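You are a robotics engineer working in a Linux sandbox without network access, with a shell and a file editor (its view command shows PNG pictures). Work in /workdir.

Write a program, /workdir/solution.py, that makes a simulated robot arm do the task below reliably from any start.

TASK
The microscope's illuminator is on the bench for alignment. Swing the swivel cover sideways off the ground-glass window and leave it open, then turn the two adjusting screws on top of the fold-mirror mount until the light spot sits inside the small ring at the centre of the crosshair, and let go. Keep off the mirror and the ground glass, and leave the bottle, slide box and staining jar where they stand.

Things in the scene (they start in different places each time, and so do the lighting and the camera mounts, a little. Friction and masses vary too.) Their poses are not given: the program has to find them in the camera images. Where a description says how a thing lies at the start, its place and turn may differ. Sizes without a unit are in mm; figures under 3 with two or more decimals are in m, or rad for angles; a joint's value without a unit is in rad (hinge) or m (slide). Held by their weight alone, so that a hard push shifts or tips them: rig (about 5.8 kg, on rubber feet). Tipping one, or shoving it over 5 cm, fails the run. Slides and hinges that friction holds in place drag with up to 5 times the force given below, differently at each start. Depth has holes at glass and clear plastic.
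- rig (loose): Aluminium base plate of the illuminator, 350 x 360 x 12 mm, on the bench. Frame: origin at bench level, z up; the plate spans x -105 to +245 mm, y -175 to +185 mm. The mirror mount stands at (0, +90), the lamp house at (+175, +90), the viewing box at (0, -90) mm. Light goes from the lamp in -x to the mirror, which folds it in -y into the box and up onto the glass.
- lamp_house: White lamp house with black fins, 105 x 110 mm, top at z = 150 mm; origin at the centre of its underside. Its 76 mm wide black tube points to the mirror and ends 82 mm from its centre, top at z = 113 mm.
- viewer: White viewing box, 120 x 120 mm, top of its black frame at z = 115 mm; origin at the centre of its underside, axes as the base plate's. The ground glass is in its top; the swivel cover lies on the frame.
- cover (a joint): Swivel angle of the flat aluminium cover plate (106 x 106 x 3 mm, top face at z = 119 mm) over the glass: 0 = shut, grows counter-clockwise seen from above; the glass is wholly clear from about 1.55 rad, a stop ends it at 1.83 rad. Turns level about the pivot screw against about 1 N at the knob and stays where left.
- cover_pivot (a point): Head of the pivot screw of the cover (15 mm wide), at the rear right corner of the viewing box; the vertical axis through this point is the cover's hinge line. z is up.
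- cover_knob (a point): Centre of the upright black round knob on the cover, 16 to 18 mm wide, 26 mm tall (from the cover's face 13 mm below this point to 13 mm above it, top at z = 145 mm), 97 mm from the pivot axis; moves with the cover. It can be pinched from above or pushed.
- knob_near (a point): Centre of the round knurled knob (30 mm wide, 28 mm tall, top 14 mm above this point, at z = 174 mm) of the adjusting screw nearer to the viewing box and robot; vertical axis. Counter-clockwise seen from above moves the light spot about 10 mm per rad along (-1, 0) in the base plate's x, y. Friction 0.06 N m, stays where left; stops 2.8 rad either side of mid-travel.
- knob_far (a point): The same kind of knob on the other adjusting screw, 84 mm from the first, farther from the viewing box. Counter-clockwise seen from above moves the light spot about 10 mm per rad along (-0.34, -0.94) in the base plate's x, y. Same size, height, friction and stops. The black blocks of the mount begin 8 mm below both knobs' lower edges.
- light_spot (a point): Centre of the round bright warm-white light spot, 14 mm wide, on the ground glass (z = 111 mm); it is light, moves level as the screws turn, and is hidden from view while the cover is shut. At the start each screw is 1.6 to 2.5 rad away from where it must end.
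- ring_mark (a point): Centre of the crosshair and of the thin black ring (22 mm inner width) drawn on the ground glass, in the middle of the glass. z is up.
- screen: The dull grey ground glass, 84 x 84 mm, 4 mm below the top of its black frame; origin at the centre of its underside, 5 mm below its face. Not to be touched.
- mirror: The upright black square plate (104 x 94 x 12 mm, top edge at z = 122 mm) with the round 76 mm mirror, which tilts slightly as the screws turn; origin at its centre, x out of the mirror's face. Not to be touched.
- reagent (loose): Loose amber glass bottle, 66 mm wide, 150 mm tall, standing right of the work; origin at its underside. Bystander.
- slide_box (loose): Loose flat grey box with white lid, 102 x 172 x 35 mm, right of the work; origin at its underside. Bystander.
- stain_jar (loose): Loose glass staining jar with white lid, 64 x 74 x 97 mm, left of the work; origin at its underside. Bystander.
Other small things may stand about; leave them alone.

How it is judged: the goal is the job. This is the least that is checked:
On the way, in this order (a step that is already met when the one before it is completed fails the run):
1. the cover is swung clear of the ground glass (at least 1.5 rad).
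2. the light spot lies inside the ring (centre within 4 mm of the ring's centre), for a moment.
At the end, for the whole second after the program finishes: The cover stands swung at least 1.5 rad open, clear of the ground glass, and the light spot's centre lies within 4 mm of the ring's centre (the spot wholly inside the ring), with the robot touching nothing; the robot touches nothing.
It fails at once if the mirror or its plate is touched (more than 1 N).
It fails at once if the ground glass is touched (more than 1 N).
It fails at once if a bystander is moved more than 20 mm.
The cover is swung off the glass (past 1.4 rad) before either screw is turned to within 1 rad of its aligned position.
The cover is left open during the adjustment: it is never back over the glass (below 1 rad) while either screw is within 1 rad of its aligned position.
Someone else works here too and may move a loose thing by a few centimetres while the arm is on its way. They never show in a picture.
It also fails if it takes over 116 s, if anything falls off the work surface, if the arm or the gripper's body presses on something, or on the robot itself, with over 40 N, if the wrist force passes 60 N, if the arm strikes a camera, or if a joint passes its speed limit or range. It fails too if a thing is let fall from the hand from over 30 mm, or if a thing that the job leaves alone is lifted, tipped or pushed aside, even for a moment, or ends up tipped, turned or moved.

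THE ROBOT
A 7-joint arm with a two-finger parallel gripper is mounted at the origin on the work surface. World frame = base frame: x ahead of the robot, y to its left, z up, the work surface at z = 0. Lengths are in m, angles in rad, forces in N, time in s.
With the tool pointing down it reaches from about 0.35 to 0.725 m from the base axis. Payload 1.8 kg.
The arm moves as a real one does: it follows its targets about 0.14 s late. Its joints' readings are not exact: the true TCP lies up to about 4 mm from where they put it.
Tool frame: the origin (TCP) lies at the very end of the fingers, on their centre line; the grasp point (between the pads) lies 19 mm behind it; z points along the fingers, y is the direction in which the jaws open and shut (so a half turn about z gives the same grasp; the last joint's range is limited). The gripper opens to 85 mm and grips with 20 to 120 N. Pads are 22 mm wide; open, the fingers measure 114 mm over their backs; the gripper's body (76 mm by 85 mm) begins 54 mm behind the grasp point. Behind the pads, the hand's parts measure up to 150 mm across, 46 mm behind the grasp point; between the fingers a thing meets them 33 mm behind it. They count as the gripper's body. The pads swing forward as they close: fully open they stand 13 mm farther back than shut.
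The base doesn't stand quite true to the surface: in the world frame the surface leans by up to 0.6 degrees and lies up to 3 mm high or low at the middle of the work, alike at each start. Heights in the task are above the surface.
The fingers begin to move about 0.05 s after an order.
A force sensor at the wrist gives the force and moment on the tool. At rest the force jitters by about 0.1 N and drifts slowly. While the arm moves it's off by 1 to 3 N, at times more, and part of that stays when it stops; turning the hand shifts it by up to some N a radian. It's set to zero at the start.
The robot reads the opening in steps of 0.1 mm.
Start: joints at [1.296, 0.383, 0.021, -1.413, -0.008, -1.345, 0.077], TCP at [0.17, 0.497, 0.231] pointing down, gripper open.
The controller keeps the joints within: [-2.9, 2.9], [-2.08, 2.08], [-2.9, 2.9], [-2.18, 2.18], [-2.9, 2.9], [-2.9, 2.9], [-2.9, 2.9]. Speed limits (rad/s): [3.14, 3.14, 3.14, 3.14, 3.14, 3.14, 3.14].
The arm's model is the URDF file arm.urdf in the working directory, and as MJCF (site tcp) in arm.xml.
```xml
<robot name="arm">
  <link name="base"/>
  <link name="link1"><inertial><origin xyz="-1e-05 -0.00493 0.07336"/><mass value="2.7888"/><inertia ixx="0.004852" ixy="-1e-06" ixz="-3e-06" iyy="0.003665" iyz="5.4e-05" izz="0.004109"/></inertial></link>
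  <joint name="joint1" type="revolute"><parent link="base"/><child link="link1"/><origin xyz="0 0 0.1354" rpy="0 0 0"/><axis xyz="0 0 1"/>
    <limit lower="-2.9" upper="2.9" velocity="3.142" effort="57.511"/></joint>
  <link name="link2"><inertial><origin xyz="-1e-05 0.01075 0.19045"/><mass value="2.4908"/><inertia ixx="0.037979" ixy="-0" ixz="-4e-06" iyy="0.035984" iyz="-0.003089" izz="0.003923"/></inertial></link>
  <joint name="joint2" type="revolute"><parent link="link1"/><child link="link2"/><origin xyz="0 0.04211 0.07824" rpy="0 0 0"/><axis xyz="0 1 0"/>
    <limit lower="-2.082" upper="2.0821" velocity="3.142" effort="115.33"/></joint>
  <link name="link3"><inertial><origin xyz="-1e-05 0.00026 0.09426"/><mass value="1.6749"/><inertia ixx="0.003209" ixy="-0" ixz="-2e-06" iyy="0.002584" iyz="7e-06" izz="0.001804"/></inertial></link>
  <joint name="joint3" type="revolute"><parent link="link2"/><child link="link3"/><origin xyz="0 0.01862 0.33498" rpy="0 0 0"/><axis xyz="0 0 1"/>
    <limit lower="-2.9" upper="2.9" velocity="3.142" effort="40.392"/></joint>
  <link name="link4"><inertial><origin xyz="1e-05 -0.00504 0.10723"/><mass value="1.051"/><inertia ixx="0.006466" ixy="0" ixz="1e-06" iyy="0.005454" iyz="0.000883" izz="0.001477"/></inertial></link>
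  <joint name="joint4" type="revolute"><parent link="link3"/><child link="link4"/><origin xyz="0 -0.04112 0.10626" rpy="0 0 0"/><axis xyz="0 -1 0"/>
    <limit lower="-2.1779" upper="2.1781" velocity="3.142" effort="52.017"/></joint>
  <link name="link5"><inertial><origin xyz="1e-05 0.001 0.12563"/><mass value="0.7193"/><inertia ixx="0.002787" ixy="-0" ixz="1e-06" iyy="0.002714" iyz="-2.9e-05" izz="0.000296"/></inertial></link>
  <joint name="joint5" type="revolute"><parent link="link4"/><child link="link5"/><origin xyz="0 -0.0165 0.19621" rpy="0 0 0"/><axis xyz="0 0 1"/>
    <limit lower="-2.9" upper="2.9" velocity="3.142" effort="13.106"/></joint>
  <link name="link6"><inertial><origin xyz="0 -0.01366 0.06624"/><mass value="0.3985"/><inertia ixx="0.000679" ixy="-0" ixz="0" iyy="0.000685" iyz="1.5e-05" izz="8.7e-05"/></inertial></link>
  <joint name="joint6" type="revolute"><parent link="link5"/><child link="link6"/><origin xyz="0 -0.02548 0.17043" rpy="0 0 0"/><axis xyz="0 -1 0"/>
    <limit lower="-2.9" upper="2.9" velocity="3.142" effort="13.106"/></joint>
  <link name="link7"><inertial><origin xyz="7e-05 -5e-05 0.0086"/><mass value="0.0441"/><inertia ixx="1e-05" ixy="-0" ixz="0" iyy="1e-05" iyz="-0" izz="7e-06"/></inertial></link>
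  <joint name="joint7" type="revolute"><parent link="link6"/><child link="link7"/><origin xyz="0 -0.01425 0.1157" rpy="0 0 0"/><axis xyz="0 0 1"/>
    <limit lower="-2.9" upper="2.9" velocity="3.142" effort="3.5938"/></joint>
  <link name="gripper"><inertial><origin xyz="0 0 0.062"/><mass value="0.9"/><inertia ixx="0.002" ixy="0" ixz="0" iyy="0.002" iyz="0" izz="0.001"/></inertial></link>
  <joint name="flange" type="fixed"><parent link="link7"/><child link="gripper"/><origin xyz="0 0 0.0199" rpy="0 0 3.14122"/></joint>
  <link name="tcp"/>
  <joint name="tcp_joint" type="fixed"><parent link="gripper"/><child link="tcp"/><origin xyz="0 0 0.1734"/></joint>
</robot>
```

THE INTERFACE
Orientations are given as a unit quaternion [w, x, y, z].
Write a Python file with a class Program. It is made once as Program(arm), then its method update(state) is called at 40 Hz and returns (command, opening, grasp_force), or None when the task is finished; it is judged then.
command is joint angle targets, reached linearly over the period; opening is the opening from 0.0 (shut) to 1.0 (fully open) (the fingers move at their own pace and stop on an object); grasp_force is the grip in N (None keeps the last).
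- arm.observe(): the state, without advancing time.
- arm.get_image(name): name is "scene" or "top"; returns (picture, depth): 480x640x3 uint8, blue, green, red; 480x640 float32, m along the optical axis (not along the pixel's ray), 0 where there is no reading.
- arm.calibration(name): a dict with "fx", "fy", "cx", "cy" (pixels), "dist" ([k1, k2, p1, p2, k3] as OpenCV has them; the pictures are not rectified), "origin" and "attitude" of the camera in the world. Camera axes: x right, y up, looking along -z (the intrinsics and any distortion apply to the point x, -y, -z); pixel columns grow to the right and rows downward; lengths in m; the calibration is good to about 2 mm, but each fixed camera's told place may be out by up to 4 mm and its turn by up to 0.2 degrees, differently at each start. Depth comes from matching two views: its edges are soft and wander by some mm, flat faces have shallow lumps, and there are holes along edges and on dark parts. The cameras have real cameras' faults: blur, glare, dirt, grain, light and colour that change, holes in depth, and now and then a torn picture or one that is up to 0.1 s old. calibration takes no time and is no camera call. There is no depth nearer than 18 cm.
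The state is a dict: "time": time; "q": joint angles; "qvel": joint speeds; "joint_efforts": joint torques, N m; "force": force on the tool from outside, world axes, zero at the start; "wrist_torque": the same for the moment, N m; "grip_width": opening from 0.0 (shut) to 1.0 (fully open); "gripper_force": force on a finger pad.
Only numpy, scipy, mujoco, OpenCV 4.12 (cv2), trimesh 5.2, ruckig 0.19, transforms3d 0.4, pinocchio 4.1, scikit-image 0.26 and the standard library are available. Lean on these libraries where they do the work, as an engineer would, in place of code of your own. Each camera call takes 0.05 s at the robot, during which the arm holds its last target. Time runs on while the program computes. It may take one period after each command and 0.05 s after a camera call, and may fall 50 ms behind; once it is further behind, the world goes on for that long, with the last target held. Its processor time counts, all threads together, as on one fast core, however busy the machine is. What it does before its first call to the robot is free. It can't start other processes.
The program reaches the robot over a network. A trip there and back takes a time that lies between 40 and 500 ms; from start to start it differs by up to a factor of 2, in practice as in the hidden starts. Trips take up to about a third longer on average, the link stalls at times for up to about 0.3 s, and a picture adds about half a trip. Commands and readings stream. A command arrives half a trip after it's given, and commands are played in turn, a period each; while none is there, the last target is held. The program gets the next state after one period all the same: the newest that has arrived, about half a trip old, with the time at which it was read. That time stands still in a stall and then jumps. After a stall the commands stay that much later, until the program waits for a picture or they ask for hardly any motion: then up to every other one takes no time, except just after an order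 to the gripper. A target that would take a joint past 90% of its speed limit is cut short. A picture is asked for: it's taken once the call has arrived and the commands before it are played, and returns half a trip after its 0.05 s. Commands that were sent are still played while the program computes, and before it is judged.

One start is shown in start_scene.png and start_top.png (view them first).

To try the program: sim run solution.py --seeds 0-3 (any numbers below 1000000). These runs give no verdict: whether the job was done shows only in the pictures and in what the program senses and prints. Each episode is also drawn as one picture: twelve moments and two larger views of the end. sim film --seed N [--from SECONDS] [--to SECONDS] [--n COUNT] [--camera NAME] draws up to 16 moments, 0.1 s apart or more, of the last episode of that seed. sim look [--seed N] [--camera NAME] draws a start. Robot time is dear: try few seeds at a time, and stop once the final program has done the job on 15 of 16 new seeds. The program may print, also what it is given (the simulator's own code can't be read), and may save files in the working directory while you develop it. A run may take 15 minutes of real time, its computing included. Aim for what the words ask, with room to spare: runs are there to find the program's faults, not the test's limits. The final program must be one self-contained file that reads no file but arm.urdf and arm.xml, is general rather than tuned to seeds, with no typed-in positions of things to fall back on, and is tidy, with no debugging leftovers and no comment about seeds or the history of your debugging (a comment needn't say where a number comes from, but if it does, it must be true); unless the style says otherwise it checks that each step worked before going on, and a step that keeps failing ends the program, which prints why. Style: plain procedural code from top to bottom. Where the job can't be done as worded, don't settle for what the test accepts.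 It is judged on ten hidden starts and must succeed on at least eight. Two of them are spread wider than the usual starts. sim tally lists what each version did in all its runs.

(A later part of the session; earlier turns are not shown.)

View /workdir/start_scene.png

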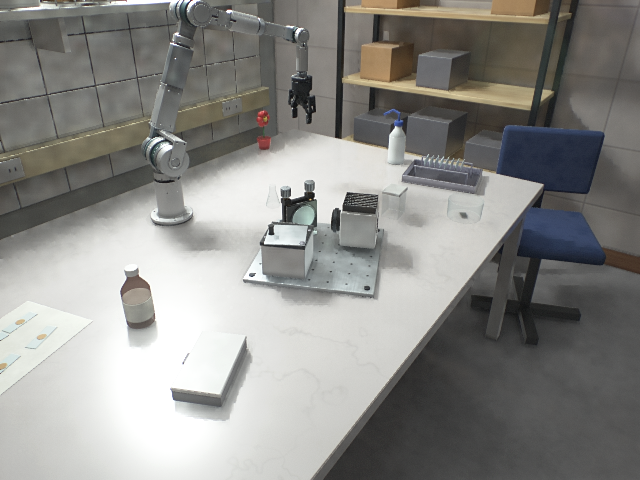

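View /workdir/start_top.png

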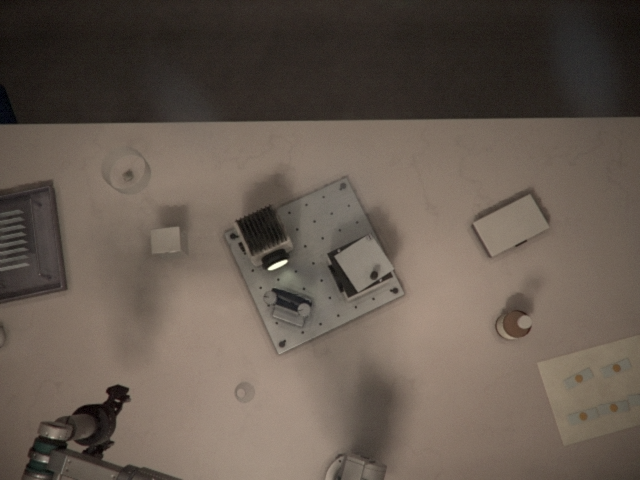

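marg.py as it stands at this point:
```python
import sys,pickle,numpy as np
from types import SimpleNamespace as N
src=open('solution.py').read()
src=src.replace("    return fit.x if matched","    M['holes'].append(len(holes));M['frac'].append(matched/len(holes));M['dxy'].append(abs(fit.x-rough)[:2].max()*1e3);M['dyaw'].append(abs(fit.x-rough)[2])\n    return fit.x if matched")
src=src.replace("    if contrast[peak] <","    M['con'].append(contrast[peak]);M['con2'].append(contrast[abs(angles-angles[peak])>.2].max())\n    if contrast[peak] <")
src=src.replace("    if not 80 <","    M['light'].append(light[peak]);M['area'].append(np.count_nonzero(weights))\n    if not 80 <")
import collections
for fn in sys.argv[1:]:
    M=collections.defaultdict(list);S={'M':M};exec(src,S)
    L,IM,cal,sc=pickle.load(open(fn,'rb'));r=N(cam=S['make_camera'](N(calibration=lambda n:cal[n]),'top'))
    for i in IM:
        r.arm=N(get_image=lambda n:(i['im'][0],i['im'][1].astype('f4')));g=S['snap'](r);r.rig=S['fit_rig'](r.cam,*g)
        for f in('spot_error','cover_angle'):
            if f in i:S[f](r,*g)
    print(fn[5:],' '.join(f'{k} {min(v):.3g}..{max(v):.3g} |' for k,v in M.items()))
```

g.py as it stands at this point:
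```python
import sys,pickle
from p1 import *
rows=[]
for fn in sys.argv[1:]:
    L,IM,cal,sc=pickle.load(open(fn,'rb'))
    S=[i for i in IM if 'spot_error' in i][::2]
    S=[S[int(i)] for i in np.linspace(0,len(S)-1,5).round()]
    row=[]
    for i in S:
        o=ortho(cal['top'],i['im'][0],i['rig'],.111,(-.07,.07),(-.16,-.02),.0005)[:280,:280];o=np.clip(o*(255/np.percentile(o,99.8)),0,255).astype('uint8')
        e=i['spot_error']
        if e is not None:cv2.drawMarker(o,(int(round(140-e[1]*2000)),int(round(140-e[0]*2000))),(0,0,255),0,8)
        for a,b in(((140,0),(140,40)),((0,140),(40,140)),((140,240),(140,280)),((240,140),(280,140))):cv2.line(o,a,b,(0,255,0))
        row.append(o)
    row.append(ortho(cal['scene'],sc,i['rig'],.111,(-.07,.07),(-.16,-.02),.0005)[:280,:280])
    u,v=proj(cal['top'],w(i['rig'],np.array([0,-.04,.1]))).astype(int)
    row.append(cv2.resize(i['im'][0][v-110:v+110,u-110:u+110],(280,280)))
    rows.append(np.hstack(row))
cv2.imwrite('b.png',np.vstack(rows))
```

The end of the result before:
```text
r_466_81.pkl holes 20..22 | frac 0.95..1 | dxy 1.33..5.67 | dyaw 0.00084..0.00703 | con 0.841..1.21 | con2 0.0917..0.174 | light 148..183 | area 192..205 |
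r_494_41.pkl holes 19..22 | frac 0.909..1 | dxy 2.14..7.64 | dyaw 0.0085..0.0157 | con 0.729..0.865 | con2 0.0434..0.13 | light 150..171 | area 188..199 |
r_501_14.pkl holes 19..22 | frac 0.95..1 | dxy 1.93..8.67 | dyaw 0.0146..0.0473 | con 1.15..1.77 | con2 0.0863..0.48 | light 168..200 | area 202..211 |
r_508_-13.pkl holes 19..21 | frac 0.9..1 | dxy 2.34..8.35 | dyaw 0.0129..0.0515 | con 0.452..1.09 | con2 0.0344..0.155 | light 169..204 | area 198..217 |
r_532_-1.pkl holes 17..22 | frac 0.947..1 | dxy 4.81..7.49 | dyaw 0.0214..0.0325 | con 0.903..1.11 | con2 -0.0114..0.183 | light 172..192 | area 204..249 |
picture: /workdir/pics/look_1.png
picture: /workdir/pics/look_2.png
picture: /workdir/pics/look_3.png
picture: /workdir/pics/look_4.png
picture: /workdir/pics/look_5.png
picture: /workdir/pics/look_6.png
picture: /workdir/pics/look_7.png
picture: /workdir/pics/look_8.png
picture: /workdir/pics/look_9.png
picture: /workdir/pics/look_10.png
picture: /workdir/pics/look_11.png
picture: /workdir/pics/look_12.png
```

```bash
cd /workdir; python -c "
import cv2,numpy as np
I=[cv2.resize(cv2.imread(f'pics/look_{i}.png'),(640,480)) for i in range(1,13)]
cv2.imwrite('a.png',np.vstack([np.hstack(I[i:i+3]) for i in range(0,12,3)]))"
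```

View /workdir/a.png

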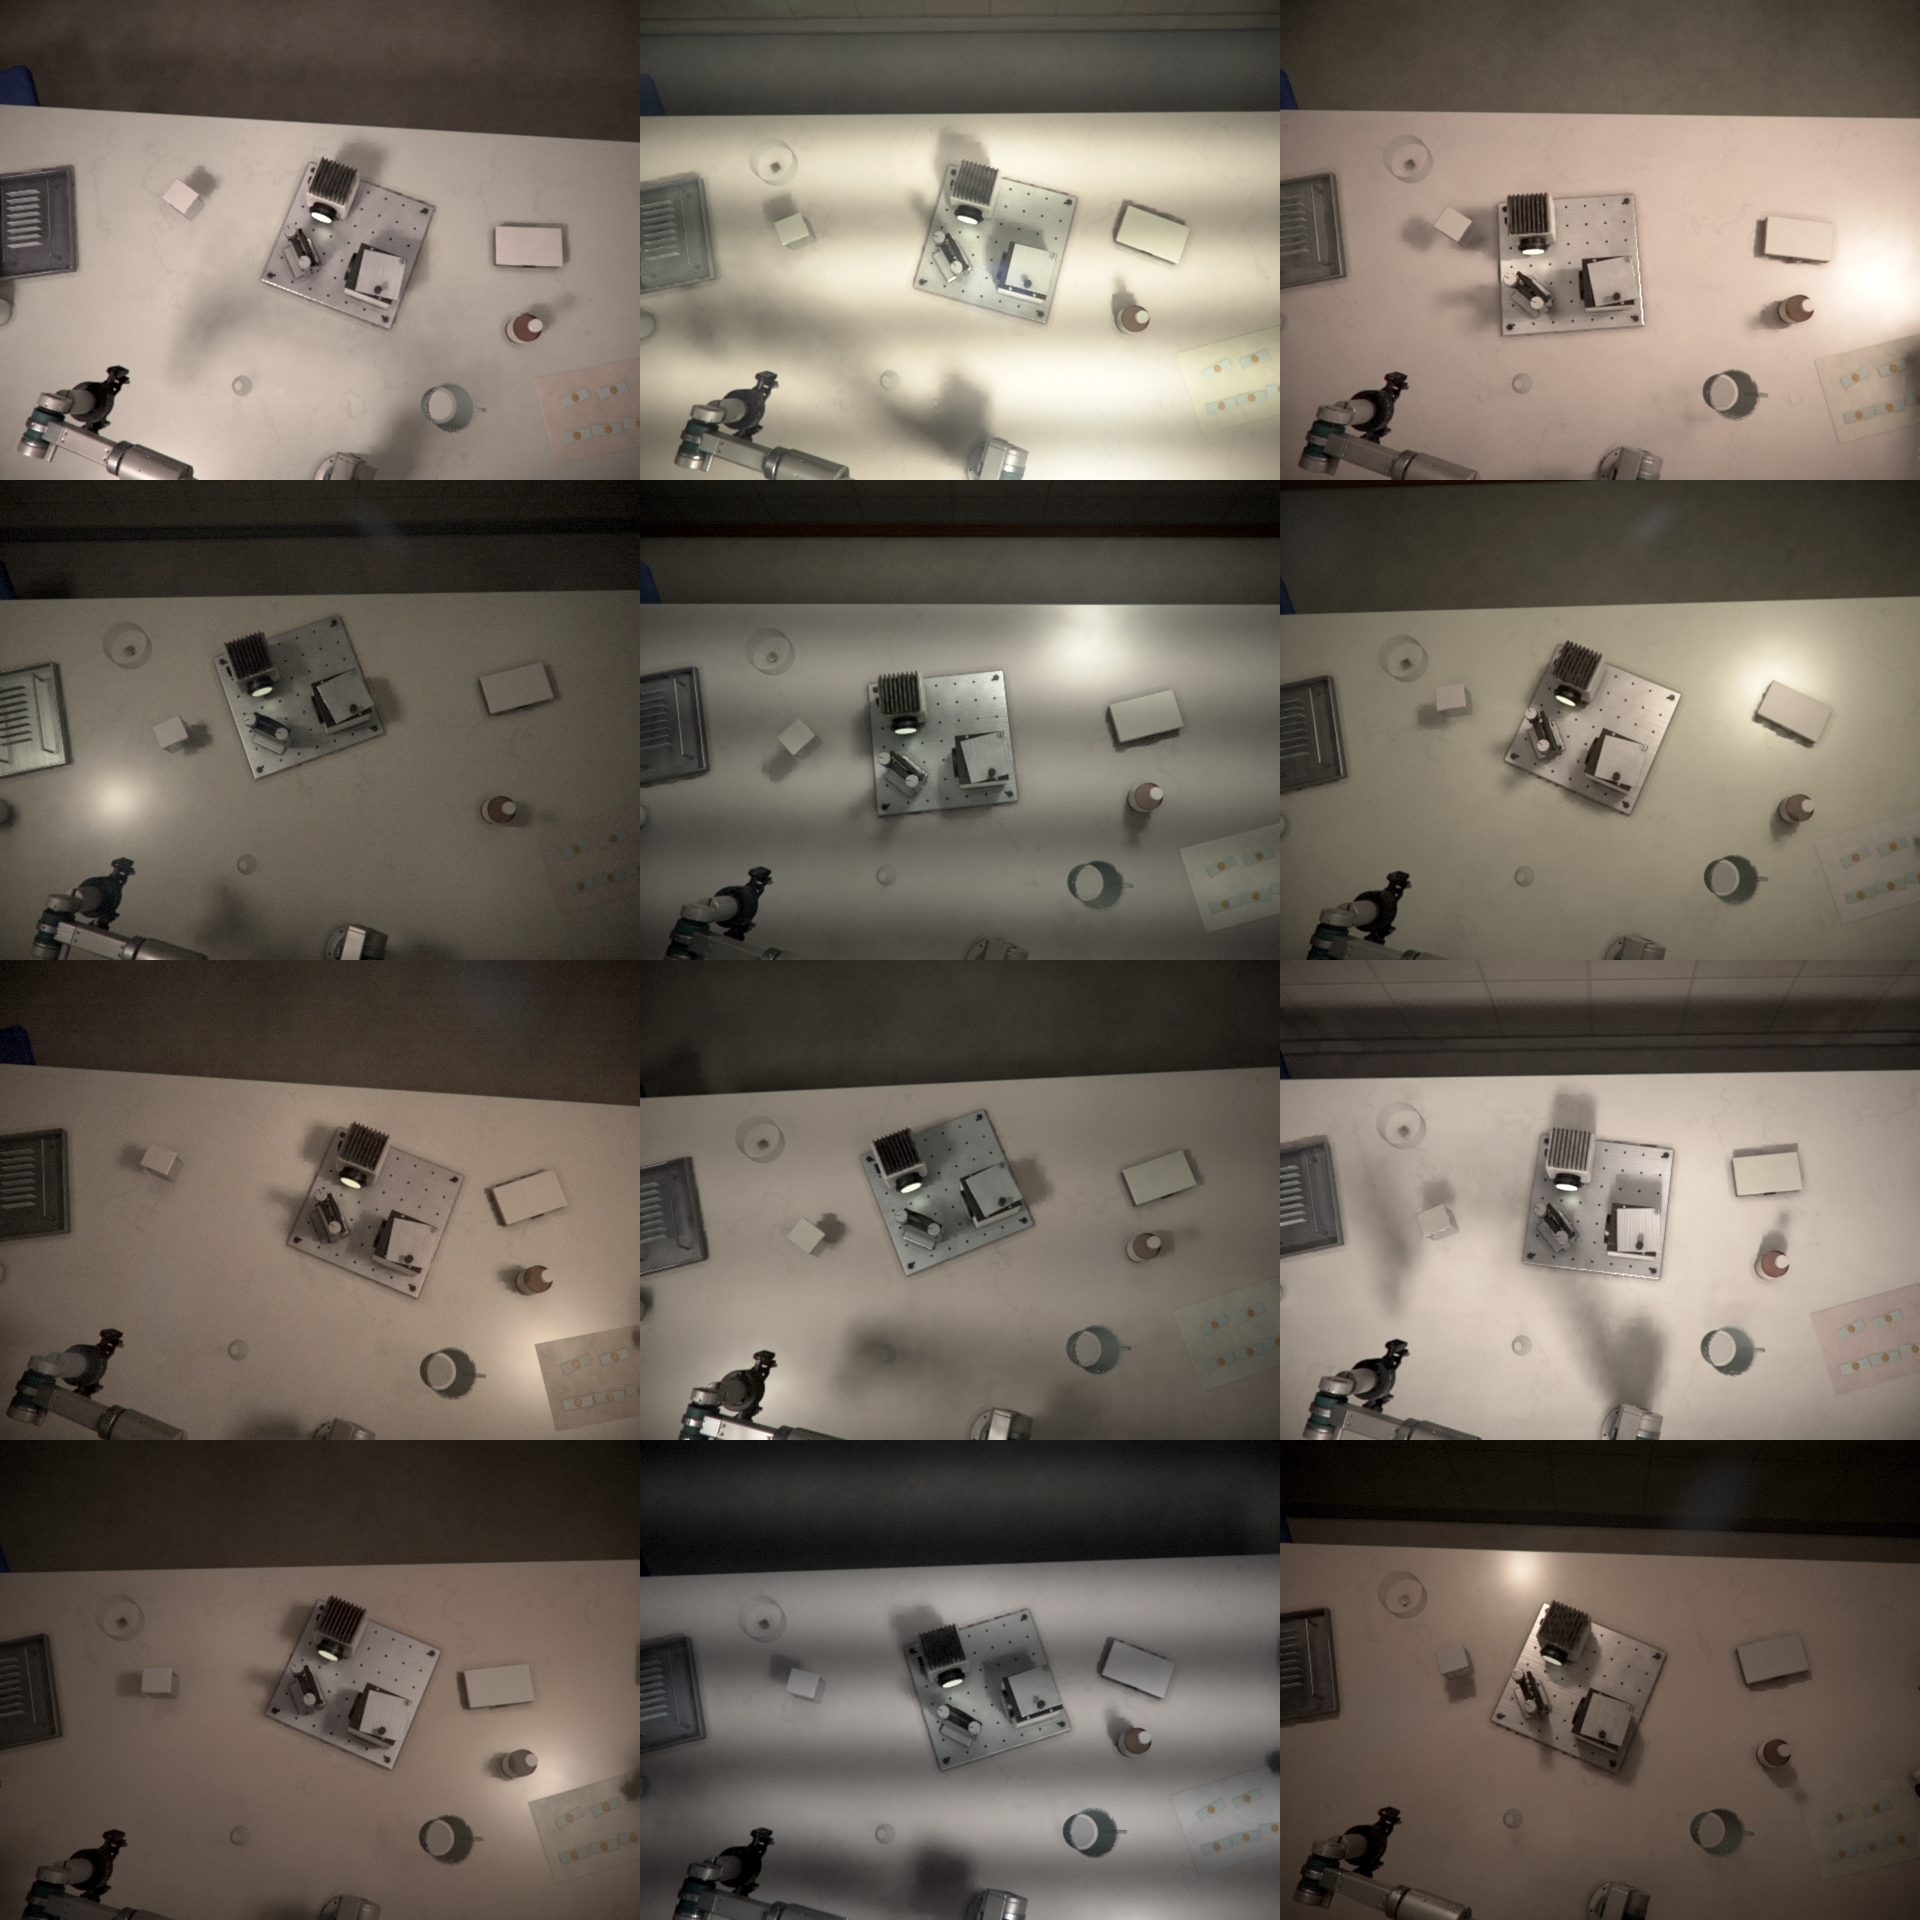

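```bash
cd /workdir; mkdir -p data/old; mv data/r_* data/old; sim run dbg.py --seeds 11,13,18,21 || true; python marg.py data/r_*; python g.py data/r_*
```

View /workdir/b.png

```text
seed 11: ran (54.94 s, 0.17 s of it while the program computed)
  peaks (forces smoothed over 0.04 s; joint_speed as a share of its limit): {'wrist_N': 13.75, 'joint_speed': 0.58}
  printed:
    0.0 fit_rig [ 0.501   0.0049 -0.2691]
    7.3 pinch True [ 1.5 -2.7  0. ] 28.9 off [0. 0.]
    12.2 pinch True [4.4 2.5 0. ] 28.9 off [0. 0.]
    14.8 cover_angle -0.02
    14.8 cover_angle -0.02
    21.3 pinch True [0. 0. 0.] 14.6 off [ 5.9 -0.2]
    29.0 cover_angle 1.67
    29.0 cover_angle 1.66
    29.0 spot_error [-27.24 -20.49]
    29.0 spot_error [-27.16 -20.54]
    34.9 pinch True [ 0.2 -0.   0. ] 29.1 off [ 5.9 -0.2]
       turn -2.454
    37.8 spot_error [-17.1    1.95]
    37.8 spot_error [-17.4    2.25]
    39.9 spot_error [-17.1    1.84]
    39.9 spot_error [-17.11   1.89]
    46.7 pinch True [ 0.3 -0.2  0. ] 28.9 off [ 5.9 -0.2]
       turn -1.725
    49.0 spot_error [-0.08  0.05]
    49.0 spot_error [-0.14  0.27]
    51.9 spot_error [0.05 0.08]
    51.9 spot_error [-0.15  0.11]
    51.9 cover_angle 1.66
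    51.9 cover_angle 1.66
    Done: cover open 1.66 rad, spot 0.1 mm from the ring's centre.
    data/r_501_4.pkl
seed 13: ran (55.33 s, 0.17 s of it while the program computed)
  peaks (forces smoothed over 0.04 s; joint_speed as a share of its limit): {'wrist_N': 9.26, 'joint_speed': 0.6}; upsets: ['rig was moved 32 mm at 2.1 s']
  printed:
    0.0 fit_rig [0.5975 0.1107 0.3321]
    2.8 fit_rig [0.5802 0.0835 0.3336]
    8.4 pinch True [-2.9  1.4  0. ] 29.1 off [0. 0.]
    13.3 pinch True [-1.7 -3.5  0. ] 28.9 off [0. 0.]
    16.1 cover_angle 0.11
    16.1 cover_angle 0.1
    22.6 pinch True [0.  0.2 0. ] 14.7 off [-4.6 -2.1]
    30.4 cover_angle 1.69
    30.4 cover_angle 1.68
    30.4 spot_error [-26.9  -21.01]
    30.4 spot_error [-26.77 -20.67]
    35.2 pinch True [-0.6 -0.   0. ] 29.1 off [-4.6 -2.1]
       turn -2.485
    38.1 spot_error [-16.59   2.6 ]
    38.1 spot_error [-16.52   1.88]
       turn 0.08
    39.4 spot_error [-16.32   0.46]
    39.4 spot_error [-16.43   1.31]
    41.5 spot_error [-16.4    1.34]
    41.5 spot_error [-16.59   1.2 ]
    47.7 pinch True [-0.4  0.2  0. ] 28.9 off [-4.6 -2.1]
       turn -1.64
    49.8 spot_error [-0.33 -0.53]
    49.8 spot_error [-0.35 -0.31]
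    52.6 spot_error [-0.23 -0.4 ]
    52.6 spot_error [-0.22 -0.56]
    52.6 cover_angle 1.68
    52.6 cover_angle 1.68
    Done: cover open 1.68 rad, spot 0.5 mm from the ring's centre.
    data/r_597_110.pkl
seed 18: ran (60.24 s, 0.17 s of it while the program computed)
  peaks (forces smoothed over 0.04 s; joint_speed as a share of its limit): {'wrist_N': 9.19, 'joint_speed': 0.58}; upsets: ['rig was moved 35 mm at 4.0 s']
  printed:
    0.0 fit_rig [ 0.5048  0.0712 -0.1388]
    4.7 fit_rig [ 0.5351  0.088  -0.1365]
    11.0 pinch True [ 0.1 -0.2  0. ] 29.1 off [0. 0.]
    15.9 pinch True [0. 0. 0.] 29.1 off [0. 0.]
    18.6 cover_angle 0.11
    18.6 cover_angle 0.11
    25.3 pinch True [0.  0.1 0. ] 14.7 off [-0.2  0.5]
    33.4 cover_angle 1.65
    33.4 cover_angle 1.65
    33.4 spot_error [-33.93 -16.35]
    33.4 spot_error [-34.2  -16.26]
    39.4 pinch True [0. 0. 0.] 29.1 off [-0.2  0.5]
       turn -2.07
    42.0 spot_error [-25.11   2.95]
    42.0 spot_error [-25.11   1.67]
    44.1 spot_error [-24.89   2.36]
    44.1 spot_error [-25.15   2.65]
    51.1 pinch True [0.9 0.  0. ] 28.9 off [-0.2  0.5]
       turn -2.513
    54.1 spot_error [-0.37 -0.41]
    54.1 spot_error [-0.28 -0.35]
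    57.1 spot_error [-0.28 -0.5 ]
    57.1 spot_error [-0.36 -0.52]
    57.1 cover_angle 1.65
    57.1 cover_angle 1.65
    Done: cover open 1.65 rad, spot 0.6 mm from the ring's centre.
    data/r_504_71.pkl
seed 21: ran (56.45 s, 0.17 s of it while the program computed)
  peaks (forces smoothed over 0.04 s; joint_speed as a share of its limit): {'wrist_N': 10.04, 'joint_speed': 0.58}
  printed:
    0.0 fit_rig [ 0.5052  0.1345 -0.3703]
    6.9 pinch True [ 0.  -0.1  0. ] 28.9 off [0. 0.]
    11.9 pinch True [-7.7 -3.4  0. ] 29.1 off [0. 0.]
    14.6 cover_angle 0.08
    14.6 cover_angle 0.08
    21.4 pinch True [0.5 0.5 0. ] 14.7 off [-7.3 -3.5]
    29.1 cover_angle 1.7
    29.1 cover_angle 1.69
    29.1 spot_error [-32.37 -20.11]
    29.1 spot_error [-32.36 -20.21]
    35.5 pinch True [-0.2 -0.   0. ] 29.1 off [-7.3 -3.5]
       turn -2.465
    38.4 spot_error [-21.81   2.11]
    38.4 spot_error [-21.76   2.09]
    40.6 spot_error [-21.71   2.08]
    40.6 spot_error [-21.69   2.  ]
    47.7 pinch True [0. 0. 0.] 29.1 off [-7.3 -3.5]
       turn -2.174
    50.4 spot_error [-0.07 -0.03]
    50.4 spot_error [-0.06 -0.14]
    53.3 spot_error [ 0.03 -0.16]
    53.3 spot_error [ 0.27 -0.04]
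    53.3 cover_angle 1.69
    53.3 cover_angle 1.69
    Done: cover open 1.69 rad, spot 0.2 mm from the ring's centre.
    data/r_505_134.pkl
seed 11 drawn, picture: /workdir/pics/film_16_11.png
seed 13 drawn, picture: /workdir/pics/film_16_13.png
seed 18 drawn, picture: /workdir/pics/film_16_18.png
seed 21 drawn, picture: /workdir/pics/film_16_21.png
4 run
r_501_4.pkl holes 19..22 | frac 0.952..1 | dxy 1.96..6.01 | dyaw 0.029..0.0305 | con 0.522..0.581 | con2 0.0352..0.1 | light 108..162 | area 200..280 |
r_504_71.pkl holes 19..22 | frac 0.905..1 | dxy 1.49..7.69 | dyaw 0.0139..0.0196 | con 0.908..1.08 | con2 0.109..0.143 | light 115..174 | area 226..300 |
r_505_134.pkl holes 20..22 | frac 0.95..1 | dxy 1.74..5.75 | dyaw 0.00946..0.0707 | con 0.915..1.12 | con2 0.0501..0.174 | light 158..183 | area 198..228 |
r_597_110.pkl holes 18..22 | frac 0.95..1 | dxy 2.47..14.5 | dyaw 0.0249..0.085 | con 0.967..1.05 | con2 -0.00294..0.12 | light 148..184 | area 195..218 |
```

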